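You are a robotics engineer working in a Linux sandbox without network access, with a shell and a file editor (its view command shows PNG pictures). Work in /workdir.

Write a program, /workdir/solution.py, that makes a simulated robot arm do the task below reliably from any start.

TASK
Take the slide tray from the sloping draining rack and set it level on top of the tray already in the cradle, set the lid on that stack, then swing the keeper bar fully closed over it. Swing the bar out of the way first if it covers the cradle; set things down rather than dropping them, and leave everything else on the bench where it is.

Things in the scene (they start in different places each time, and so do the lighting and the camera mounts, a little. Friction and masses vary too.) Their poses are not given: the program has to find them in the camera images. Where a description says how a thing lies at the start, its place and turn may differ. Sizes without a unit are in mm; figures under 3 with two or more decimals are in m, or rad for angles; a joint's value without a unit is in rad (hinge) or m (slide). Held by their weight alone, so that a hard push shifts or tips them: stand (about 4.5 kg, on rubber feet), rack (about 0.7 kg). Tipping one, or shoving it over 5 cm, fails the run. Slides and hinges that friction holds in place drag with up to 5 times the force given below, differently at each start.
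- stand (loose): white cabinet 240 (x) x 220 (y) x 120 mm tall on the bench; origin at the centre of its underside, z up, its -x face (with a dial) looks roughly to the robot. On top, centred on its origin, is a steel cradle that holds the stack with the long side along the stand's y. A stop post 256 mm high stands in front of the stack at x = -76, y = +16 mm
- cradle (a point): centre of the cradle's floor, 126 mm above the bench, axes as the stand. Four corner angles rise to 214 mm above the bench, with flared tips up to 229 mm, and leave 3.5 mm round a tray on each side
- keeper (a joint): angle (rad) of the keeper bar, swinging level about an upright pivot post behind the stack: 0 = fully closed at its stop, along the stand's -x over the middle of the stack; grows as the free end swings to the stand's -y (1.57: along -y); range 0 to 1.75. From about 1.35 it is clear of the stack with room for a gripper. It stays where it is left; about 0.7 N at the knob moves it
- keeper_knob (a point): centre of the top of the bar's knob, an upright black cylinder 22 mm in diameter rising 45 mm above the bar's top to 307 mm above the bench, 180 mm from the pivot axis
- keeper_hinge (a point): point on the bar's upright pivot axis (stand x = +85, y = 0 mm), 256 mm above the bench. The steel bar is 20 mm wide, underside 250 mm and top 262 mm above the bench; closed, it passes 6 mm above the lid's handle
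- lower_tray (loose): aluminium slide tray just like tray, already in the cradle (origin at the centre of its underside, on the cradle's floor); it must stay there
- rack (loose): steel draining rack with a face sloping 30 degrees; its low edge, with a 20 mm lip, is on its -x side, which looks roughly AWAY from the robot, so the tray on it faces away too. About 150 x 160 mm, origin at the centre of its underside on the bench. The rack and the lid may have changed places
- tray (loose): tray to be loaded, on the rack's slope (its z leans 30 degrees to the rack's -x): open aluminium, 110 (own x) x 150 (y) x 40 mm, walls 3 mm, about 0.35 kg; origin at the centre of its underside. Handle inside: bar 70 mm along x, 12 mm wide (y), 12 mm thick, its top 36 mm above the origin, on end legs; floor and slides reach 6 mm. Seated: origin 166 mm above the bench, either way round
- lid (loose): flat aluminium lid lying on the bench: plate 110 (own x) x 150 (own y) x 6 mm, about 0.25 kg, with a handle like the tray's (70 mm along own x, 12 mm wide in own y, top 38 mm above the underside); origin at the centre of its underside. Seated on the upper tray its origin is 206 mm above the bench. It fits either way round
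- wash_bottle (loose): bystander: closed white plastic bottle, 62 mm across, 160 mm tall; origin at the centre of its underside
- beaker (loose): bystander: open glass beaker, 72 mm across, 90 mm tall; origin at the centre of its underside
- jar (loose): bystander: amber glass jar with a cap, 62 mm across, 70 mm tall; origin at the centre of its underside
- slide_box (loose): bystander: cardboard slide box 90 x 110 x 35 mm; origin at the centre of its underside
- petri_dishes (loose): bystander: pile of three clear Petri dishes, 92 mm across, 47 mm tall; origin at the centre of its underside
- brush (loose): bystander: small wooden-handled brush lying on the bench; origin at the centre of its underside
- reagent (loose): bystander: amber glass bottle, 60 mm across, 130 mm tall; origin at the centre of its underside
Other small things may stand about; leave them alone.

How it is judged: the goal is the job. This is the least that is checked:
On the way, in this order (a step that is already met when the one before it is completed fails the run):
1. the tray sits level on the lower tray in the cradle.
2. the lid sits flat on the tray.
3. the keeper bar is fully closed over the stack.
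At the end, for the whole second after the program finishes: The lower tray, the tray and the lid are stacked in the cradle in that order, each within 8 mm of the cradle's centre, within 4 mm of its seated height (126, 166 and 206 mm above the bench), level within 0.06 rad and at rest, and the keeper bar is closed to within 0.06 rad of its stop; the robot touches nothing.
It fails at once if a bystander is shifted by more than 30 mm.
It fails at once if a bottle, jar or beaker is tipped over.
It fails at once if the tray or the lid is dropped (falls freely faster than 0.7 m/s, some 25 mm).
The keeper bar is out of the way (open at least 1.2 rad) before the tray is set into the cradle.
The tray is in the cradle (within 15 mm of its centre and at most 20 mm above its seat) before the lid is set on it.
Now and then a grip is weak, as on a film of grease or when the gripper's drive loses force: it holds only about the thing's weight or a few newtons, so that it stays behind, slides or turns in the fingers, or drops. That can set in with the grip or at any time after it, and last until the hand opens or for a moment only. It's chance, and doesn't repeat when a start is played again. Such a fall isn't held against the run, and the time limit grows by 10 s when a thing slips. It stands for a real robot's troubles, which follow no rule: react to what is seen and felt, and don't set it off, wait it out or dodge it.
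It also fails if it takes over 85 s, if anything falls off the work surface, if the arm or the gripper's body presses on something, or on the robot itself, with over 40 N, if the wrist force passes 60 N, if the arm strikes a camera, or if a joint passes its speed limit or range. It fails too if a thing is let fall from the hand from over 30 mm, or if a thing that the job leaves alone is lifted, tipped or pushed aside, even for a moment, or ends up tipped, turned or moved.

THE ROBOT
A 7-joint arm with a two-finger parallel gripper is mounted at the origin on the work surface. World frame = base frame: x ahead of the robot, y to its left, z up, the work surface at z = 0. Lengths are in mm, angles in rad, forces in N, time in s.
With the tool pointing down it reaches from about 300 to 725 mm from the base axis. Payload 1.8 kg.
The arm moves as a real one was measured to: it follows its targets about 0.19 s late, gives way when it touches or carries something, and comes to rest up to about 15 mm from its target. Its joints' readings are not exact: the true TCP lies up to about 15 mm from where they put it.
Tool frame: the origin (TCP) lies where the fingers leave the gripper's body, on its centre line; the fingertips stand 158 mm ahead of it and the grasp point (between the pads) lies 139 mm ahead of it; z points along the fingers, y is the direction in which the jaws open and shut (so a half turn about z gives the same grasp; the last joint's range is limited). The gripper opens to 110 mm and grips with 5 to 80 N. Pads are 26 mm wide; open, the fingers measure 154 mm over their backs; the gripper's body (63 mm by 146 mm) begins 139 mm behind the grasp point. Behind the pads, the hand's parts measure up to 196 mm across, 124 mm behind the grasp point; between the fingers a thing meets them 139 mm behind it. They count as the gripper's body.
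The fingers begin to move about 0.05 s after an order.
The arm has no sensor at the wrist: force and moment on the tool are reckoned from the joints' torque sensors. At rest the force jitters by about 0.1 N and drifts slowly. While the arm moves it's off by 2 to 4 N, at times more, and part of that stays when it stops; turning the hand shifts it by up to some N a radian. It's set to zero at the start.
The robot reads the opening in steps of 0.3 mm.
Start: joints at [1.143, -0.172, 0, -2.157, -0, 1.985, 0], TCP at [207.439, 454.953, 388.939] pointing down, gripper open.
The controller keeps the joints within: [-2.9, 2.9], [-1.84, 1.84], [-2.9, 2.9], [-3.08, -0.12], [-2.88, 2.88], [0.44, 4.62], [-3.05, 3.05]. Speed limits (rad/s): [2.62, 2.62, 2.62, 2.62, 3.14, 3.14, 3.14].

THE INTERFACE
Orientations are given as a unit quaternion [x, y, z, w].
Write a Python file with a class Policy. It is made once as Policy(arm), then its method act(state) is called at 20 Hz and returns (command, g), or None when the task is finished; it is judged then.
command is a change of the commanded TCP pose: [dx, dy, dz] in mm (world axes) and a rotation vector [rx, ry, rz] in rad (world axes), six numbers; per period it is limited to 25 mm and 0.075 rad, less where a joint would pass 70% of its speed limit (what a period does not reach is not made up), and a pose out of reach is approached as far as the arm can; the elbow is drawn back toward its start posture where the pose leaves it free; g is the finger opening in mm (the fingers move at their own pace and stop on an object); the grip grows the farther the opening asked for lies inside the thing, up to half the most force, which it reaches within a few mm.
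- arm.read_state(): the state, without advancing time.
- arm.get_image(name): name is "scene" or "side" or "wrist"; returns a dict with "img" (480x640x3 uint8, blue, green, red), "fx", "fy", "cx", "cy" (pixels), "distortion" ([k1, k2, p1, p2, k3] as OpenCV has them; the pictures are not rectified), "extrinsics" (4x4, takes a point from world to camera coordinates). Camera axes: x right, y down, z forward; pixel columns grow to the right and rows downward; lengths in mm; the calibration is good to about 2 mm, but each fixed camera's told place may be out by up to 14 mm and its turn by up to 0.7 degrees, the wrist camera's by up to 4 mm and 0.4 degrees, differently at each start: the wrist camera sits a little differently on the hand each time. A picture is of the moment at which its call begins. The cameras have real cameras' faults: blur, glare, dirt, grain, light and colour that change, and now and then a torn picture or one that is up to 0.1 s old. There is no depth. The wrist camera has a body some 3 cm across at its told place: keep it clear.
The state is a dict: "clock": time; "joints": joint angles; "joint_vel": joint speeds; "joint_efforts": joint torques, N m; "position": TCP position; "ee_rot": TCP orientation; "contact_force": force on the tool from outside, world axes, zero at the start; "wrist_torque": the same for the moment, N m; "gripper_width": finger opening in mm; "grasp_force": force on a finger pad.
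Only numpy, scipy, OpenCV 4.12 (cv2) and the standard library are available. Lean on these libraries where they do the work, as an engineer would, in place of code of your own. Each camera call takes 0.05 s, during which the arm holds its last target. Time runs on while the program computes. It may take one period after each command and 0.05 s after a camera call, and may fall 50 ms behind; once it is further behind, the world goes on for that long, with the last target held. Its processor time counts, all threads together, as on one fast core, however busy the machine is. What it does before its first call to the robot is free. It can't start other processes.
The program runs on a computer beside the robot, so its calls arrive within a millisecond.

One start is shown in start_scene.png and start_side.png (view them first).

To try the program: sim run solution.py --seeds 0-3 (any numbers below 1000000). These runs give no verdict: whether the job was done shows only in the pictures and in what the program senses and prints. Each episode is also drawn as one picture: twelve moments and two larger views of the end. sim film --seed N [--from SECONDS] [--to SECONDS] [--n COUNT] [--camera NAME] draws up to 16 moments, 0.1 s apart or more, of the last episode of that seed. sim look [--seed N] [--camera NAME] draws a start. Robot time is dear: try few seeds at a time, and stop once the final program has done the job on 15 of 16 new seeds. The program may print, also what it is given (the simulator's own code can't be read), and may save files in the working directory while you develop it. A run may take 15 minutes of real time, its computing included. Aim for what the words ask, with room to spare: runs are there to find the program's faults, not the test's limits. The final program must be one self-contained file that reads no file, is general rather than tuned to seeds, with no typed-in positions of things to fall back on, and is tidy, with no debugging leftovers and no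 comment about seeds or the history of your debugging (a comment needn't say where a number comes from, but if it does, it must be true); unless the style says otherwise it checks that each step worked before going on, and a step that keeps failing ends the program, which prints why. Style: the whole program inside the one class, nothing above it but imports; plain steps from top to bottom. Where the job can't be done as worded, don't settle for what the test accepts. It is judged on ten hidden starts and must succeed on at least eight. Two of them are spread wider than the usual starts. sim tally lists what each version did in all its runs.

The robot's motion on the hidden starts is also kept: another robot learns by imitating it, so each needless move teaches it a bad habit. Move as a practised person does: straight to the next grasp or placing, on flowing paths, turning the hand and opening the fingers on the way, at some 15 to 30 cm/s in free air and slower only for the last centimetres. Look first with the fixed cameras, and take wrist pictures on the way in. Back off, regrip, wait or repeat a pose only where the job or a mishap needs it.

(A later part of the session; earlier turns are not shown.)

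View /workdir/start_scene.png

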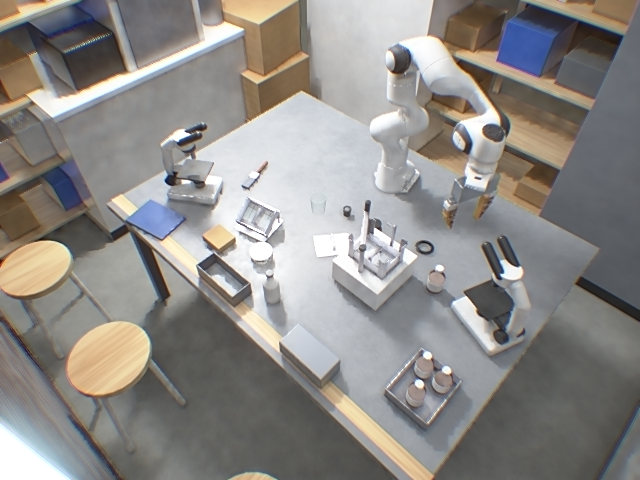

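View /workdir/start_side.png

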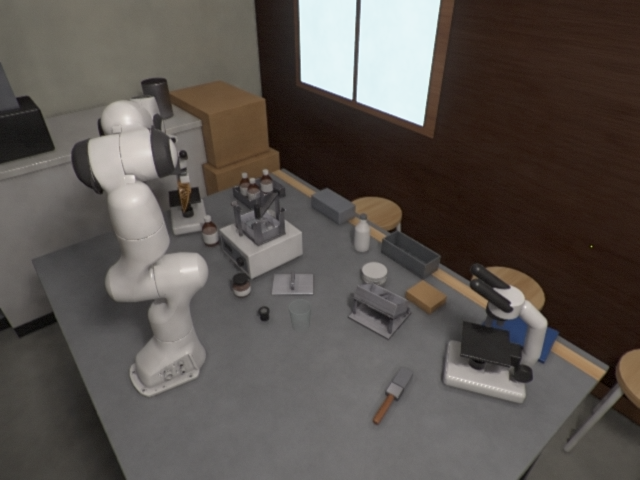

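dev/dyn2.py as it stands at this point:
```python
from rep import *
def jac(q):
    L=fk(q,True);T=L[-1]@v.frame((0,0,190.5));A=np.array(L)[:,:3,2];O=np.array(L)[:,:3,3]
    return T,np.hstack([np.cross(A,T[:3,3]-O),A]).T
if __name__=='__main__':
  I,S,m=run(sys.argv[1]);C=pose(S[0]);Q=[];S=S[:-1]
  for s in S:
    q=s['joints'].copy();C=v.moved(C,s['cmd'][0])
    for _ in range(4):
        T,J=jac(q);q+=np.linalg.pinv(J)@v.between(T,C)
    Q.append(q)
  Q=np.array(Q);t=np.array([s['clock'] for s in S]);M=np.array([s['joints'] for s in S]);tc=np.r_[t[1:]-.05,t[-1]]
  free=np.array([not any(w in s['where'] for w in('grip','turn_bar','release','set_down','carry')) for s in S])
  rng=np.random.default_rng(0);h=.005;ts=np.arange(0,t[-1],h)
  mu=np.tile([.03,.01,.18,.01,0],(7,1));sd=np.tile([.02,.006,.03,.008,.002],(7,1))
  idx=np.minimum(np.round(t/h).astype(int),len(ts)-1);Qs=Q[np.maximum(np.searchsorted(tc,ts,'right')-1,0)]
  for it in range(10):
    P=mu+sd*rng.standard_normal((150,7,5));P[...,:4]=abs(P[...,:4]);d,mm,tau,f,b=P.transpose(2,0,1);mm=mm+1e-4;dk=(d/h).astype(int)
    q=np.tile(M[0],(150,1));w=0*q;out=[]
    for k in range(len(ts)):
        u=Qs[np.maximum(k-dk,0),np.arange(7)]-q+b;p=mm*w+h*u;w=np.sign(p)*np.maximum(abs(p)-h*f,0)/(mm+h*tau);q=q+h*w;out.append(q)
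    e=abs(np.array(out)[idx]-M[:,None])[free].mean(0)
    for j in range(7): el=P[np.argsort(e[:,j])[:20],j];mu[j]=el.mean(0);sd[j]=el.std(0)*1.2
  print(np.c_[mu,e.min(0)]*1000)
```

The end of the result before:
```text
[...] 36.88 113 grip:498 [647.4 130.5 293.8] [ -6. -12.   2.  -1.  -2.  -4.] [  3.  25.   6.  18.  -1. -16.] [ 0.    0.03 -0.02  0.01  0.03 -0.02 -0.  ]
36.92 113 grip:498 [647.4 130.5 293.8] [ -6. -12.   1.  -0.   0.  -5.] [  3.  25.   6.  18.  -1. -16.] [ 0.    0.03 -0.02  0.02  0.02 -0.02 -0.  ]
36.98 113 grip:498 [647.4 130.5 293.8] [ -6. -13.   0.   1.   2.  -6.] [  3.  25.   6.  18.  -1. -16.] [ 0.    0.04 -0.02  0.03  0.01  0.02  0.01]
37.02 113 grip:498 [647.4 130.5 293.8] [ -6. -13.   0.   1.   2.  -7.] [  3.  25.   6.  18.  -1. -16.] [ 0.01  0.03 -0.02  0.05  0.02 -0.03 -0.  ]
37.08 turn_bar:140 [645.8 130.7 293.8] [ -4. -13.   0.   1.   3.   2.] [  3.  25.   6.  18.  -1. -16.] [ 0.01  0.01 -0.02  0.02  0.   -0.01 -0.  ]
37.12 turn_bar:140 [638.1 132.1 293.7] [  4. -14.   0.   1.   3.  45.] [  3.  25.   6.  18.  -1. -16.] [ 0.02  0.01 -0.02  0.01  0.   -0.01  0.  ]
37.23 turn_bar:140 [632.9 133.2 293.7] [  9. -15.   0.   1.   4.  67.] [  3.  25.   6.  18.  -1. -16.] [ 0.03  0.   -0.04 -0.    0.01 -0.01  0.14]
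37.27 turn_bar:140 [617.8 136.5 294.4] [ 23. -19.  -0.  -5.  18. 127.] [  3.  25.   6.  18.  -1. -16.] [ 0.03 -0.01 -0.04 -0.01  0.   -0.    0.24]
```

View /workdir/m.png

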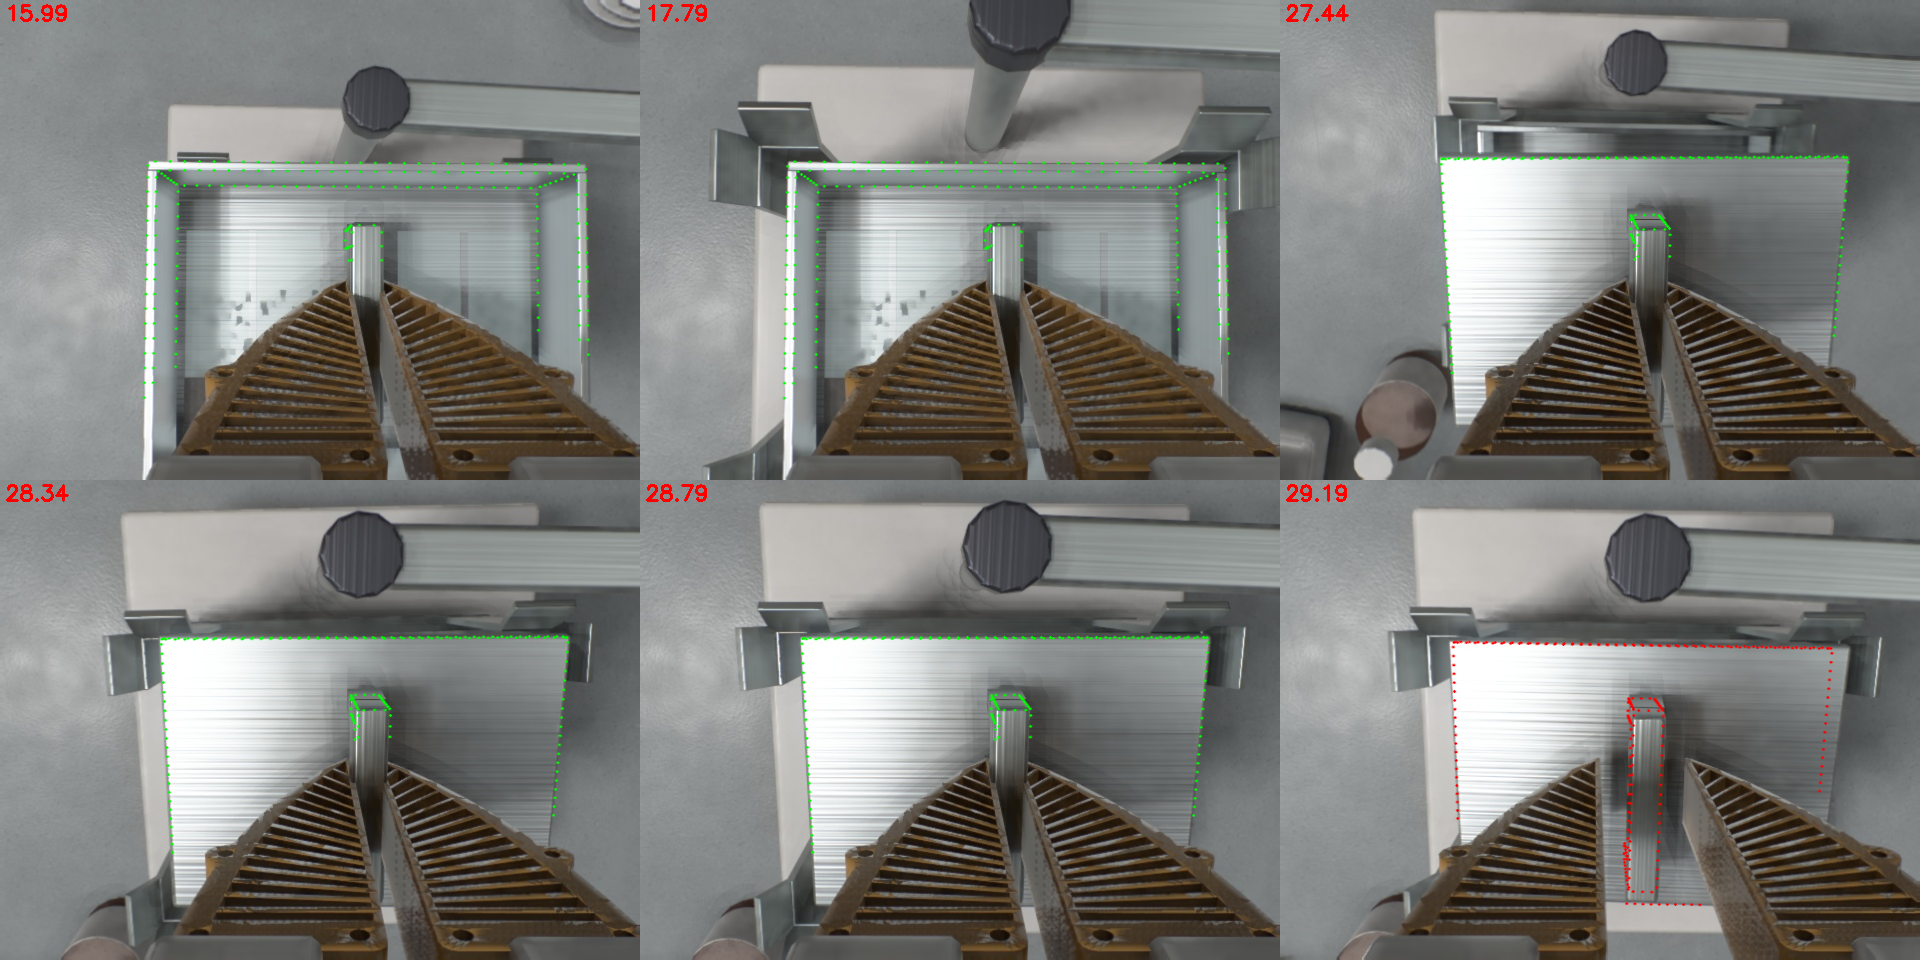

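```bash
cd /workdir; python3 - <<'E'
import sys;sys.path.insert(0,'dev')
from dyn2 import *
I,S,m=run(14);S=S[:-1]
dq=np.array([np.linalg.pinv(jac(s['joints'])[1])@s['cmd'][0] for s in S]);C=np.array([s['cmd'][0] for s in S])
for i in range(0,len(S)-8,8):
    s=S[i];print(f"{s['clock']:.1f}",s['where'][-16:].ljust(16),(s['trim']*[1,1,1,1e3,1e3,1e3]).round(),s['joints'][[2,3]].round(2),(abs(dq[i:i+8]).max(0)*1e3).round(),np.linalg.norm(C[i:i+8,:3],axis=1).max().round())
E
```

```text
0.0 climb_toward:471 [0. 0. 0. 0. 0. 0.] [-0.   -2.16] [17. 23. 18. 18.  8. 30. 15.] 22.0
2.4 climb_toward:471 [ 0. -3. -1. -3.  2. -2.] [-0.06 -2.09] [18. 13. 24. 24.  6. 31. 21.] 22.0
3.0 swing_bar:107    [  1.  -4.  -4. -11.   9.  -7.] [-0.2  -1.96] [18. 20. 24. 25. 11.  4. 21.] 22.0
3.6 swing_bar:108    [ 2. -1. -1. -4. 11. -8.] [-0.33 -1.79] [ 5.  8.  7. 48. 29. 41. 30.] 22.0
4.2 swing_bar:111    [ 3.  4.  2. 10. -8.  2.] [-0.33 -1.76] [ 2.  8.  2. 21. 11. 22.  6.] 6.0
4.8 r:112 settle:478 [ -4.   2.  11.  20. -23.   8.] [-0.29 -1.86] [ 1.  5.  1. 10.  3. 12.  5.] 2.0
5.4 bar:113 grip:498 [-7. -2.  8.  4. -6.  2.] [-0.25 -1.87] [ 8. 10. 10. 20. 11.  8. 80.] 9.0
5.9 114 turn_bar:140 [-7. -2.  8.  4. -6.  2.] [-0.22 -1.87] [11. 30. 10. 37.  9.  8. 80.] 12.0
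6.5 114 turn_bar:140 [-7. -2.  8.  4. -6.  2.] [-0.22 -1.71] [12. 31.  3. 40.  9. 10. 80.] 11.0
7.1 114 turn_bar:140 [-7. -2.  8.  4. -6.  2.] [-0.2  -1.47] [13. 56.  3. 79. 18. 56. 29.] 22.0
7.6 swing_bar:119    [-6. -2.  7. -4. -0. 13.] [-0.18 -1.4 ] [ 7. 17.  9. 35.  8. 29. 68.] 11.0
8.2 oad:153 pick:170 [  0.  -2.   2. -11.   4.  -6.] [-0.17 -1.26] [ 4.  9. 10.  8. 10. 13. 67.] 7.0
8.8 oad:153 pick:170 [  2.  -1.   4.  -3. -10. -16.] [-0.2  -1.26] [16. 23. 17. 54.  7. 50. 62.] 22.0
9.4 oad:153 pick:171 [ -1.  -0.   5.   6. -13. -17.] [-0.25 -1.39] [23. 13. 17. 28. 11. 17. 10.] 22.0
10.0 oad:153 pick:171 [ -1.  -0.   5.   8. -14. -12.] [-0.33 -1.55] [27. 33. 16. 42.  9. 11. 11.] 22.0
10.6 oad:153 pick:173 [  1.  -2.   7.   6. -14. -10.] [-0.37 -1.48] [16. 19.  8. 54.  6. 50. 19.] 22.0
11.2 oad:153 pick:173 [  3.  -0.   6.   2. -10.  -4.] [-0.36 -1.43] [ 9. 21.  5. 40. 11. 24. 18.] 6.0
11.8 oad:153 pick:175 [  3.   3.  10.  -5. -20.   4.] [-0.32 -1.52] [ 5. 21.  3. 46.  5. 48.  5.] 6.0
12.4 k:177 settle:478 [ -1.   6.   8.   2. -14.   5.] [-0.28 -1.65] [ 3. 15.  2. 32.  5. 31.  7.] 4.0
13.0 ick:178 grip:498 [-4.  3.  4.  2. -1.  0.] [-0.24 -1.65] [ 1. 11.  1. 47.  2. 37.  1.] 14.0
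13.5 ad:153 carry:193 [-3.  3.  4.  2.  0.  1.] [-0.21 -1.65] [ 2. 67.  2. 82.  9. 65. 15.] 14.0
14.1 ad:153 carry:194 [-5.  1.  6.  1.  7.  2.] [-0.17 -1.67] [19. 69. 12. 83. 22. 72. 48.] 22.0
14.7 ad:153 carry:200 [-6.  3.  5. -1. -4.  4.] [-0.12 -2.07] [17. 39. 21. 27. 10. 13. 29.] 22.0
15.3 ad:153 carry:200 [ -2.   2.   9. -10. -16.   2.] [ 0.04 -2.22] [15. 22. 23. 19.  4. 18. 29.] 22.0
15.9 ad:153 carry:201 [  0.   1.  10. -12. -16.   1.] [ 0.2  -2.15] [15. 18. 29. 21.  7.  2. 27.] 22.0
16.5 ad:153 carry:201 [  2.   2.   7. -11. -10.   2.] [ 0.36 -2.03] [13. 29. 27. 34. 16. 56. 30.] 22.0
17.1 154 set_down:214 [  5.   2.  10.  -4. -11.   0.] [ 0.47 -1.79] [ 4.  8.  4. 35.  8. 37. 11.] 13.0
17.7 154 set_down:222 [  8.   5.  14.  10. -41.  -2.] [ 0.44 -1.84] [ 1.  5.  1. 18.  6. 23.  5.] 8.0
18.3 154 set_down:224 [  9.   1.  17.  12. -47.  -5.] [ 0.38 -1.95] [ 0.  7.  1.  9.  4. 13.  6.] 6.0
18.9 154 set_down:224 [  9.   4.  19.  13. -42.  -2.] [ 0.32 -1.99] [ 2. 11.  2. 14. 11. 28. 11.] 10.0
19.4 go_and_check:253 [  8.   5.  19.  11. -36.  -1.] [ 0.27 -2.01] [ 3. 25.  5. 35. 23. 53. 21.] 22.0
20.0 oad:153 pick:170 [-1.  1. 17.  2. -5.  2.] [ 0.25 -1.83] [20. 24. 21. 36. 31. 42. 28.] 22.0
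20.6 oad:153 pick:170 [-2. -4.  7.  4. 13.  1.] [ 0.12 -1.75] [20. 12. 22. 20. 21. 32. 24.] 22.0
21.2 oad:153 pick:170 [-1. -4.  6. 11.  9. -3.] [-0.05 -1.69] [20. 26. 22. 31.  8. 34. 22.] 22.0
21.8 oad:153 pick:171 [ 3. -3.  3. 10.  6. -4.] [-0.15 -1.56] [13. 31. 10. 23.  6. 36. 21.] 22.0
22.4 oad:153 pick:173 [  6.   3.   6.   6. -11.  -6.] [-0.11 -1.58] [ 9. 41.  6. 21.  5. 23. 18.] 20.0
23.0 oad:153 pick:173 [ 4.  2.  4.  3. -4. -3.] [-0.06 -1.48] [ 4. 12.  3. 20.  5. 12. 14.] 13.0
23.6 oad:153 pick:175 [ 4. -2.  4.  4. -5. -3.] [-0.03 -1.41] [ 4.  7.  2. 10.  4. 15.  5.] 6.0
24.1 ad:153 carry:193 [  6.  -3.   6.   6. -15.  -1.] [-0.02 -1.42] [ 9. 60.  4. 77.  6. 37. 32.] 22.0
24.7 ad:153 carry:194 [-2. -4.  6. -1. -3.  1.] [-0.01 -1.41] [ 9. 56.  5. 53. 10. 44. 23.] 22.0
25.3 ad:153 carry:200 [-4. -2.  5. -2. -7.  3.] [-0.02 -1.6 ] [19. 18. 12. 42. 10. 53. 26.] 22.0
25.9 ad:153 carry:201 [-6.  1.  4. -0.  9. 15.] [-0.   -1.31] [26. 19. 16. 26.  4. 28. 24.] 22.0
26.5 ad:153 carry:201 [-1.  2.  1. -2. 10. 15.] [ 0.09 -1.18] [28. 41. 14. 62.  5. 20. 26.] 22.0
27.1 154 set_down:214 [ 1.  3.  5.  2. -1. 10.] [ 0.13 -0.7 ] [15. 45.  4. 80.  8. 43.  8.] 8.0
27.7 154 set_down:214 [  7.  25.  11.   6. -19.  13.] [ 0.15 -0.61] [ 8. 46.  4. 86.  4. 49. 14.] 6.0
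28.3 154 set_down:222 [  8.  24.   9.  -9. -22.  11.] [ 0.15 -0.72] [ 8. 41.  2. 86.  3. 58. 11.] 8.0
28.9 154 set_down:222 [  2.  20.   9. -11. -19.   9.] [ 0.14 -1.02] [ 4. 16.  1. 34.  3. 26.  3.] 6.0
29.5 154 set_down:226 [  1.  22.   9.   3. -12.   9.] [ 0.12 -1.26] [ 3.  8.  2. 48.  6. 48.  7.] 22.0
30.1 154 set_down:233 [ 3. 25.  5. -2.  6. 14.] [ 0.12 -1.27] [ 7. 45.  5. 79.  8. 52. 24.] 7.0
30.7 n:234 settle:478 [ 9. 25.  3.  6. 10. 18.] [ 0.1  -1.12] [ 9. 32.  9. 43. 16. 21. 37.] 6.0
31.3 154 set_down:222 [ 7. 25. 10. 10. -9. 18.] [ 0.09 -1.08] [ 9. 18.  2. 47. 16. 35. 16.] 8.0
31.9 154 set_down:224 [  0.  25.   9.  -2. -10.  18.] [ 0.09 -1.14] [ 1.  2.  1. 20.  4. 17.  7.] 7.0
32.5 154 set_down:226 [  3.  25.   8.  -5. -13.   9.] [ 0.08 -1.23] [ 2. 17.  1. 29.  4. 50.  7.] 22.0
33.0 go_and_check:253 [ 5. 25.  8. -5. -9.  5.] [ 0.07 -1.24] [11. 14.  4. 67.  8. 60. 66.] 21.0
33.6 swing_bar:107    [ 3. 25.  5. -7.  7. 12.] [ 0.07 -0.98] [13. 26.  5. 52. 12. 35. 80.] 9.0
34.2 swing_bar:107    [ 6. 25.  3. -5.  7. 25.] [ 0.07 -0.93] [16. 23.  5. 32. 10. 19. 80.] 9.0
34.8 swing_bar:107    [ 1. 25.  5. -5. -0. 36.] [ 0.08 -1.1 ] [17. 22.  3. 81.  8. 52. 80.] 19.0
35.4 swing_bar:111    [ 1. 25.  4.  2. -7. 41.] [ 0.08 -1.27] [ 2.  4.  1. 30.  6. 27. 16.] 11.0
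36.0 r:112 settle:478 [  0.  25.   8.  13. -17.  10.] [ 0.08 -1.44] [ 3. 19.  2. 44.  1. 43. 13.] 5.0
36.6 r:112 settle:478 [  1.  25.   7.  18.  -3. -16.] [ 0.08 -1.45] [ 3. 20.  2. 39.  5. 11. 33.] 8.0
37.1 114 turn_bar:140 [  3.  25.   6.  18.  -1. -16.] [ 0.07 -1.44] [12. 55.  4. 80. 11. 38. 80.] 14.0
37.7 114 turn_bar:140 [  3.  25.   6.  18.  -1. -16.] [ 0.05 -1.63] [12. 23. 10. 31.  4. 18. 80.] 12.0
38.3 114 turn_bar:140 [  3.  25.   6.  18.  -1. -16.] [ 0.09 -1.87] [ 9. 12. 11. 27.  6. 20. 80.] 12.0
38.9 114 turn_bar:140 [  3.  25.   6.  18.  -1. -16.] [ 0.17 -1.88] [ 3.  7.  3. 17. 13.  8. 22.] 6.0
39.5 114 turn_bar:140 [  3.  25.   6.  18.  -1. -16.] [ 0.18 -1.86] [ 8. 59.  8. 80. 20. 47. 34.] 22.0
```

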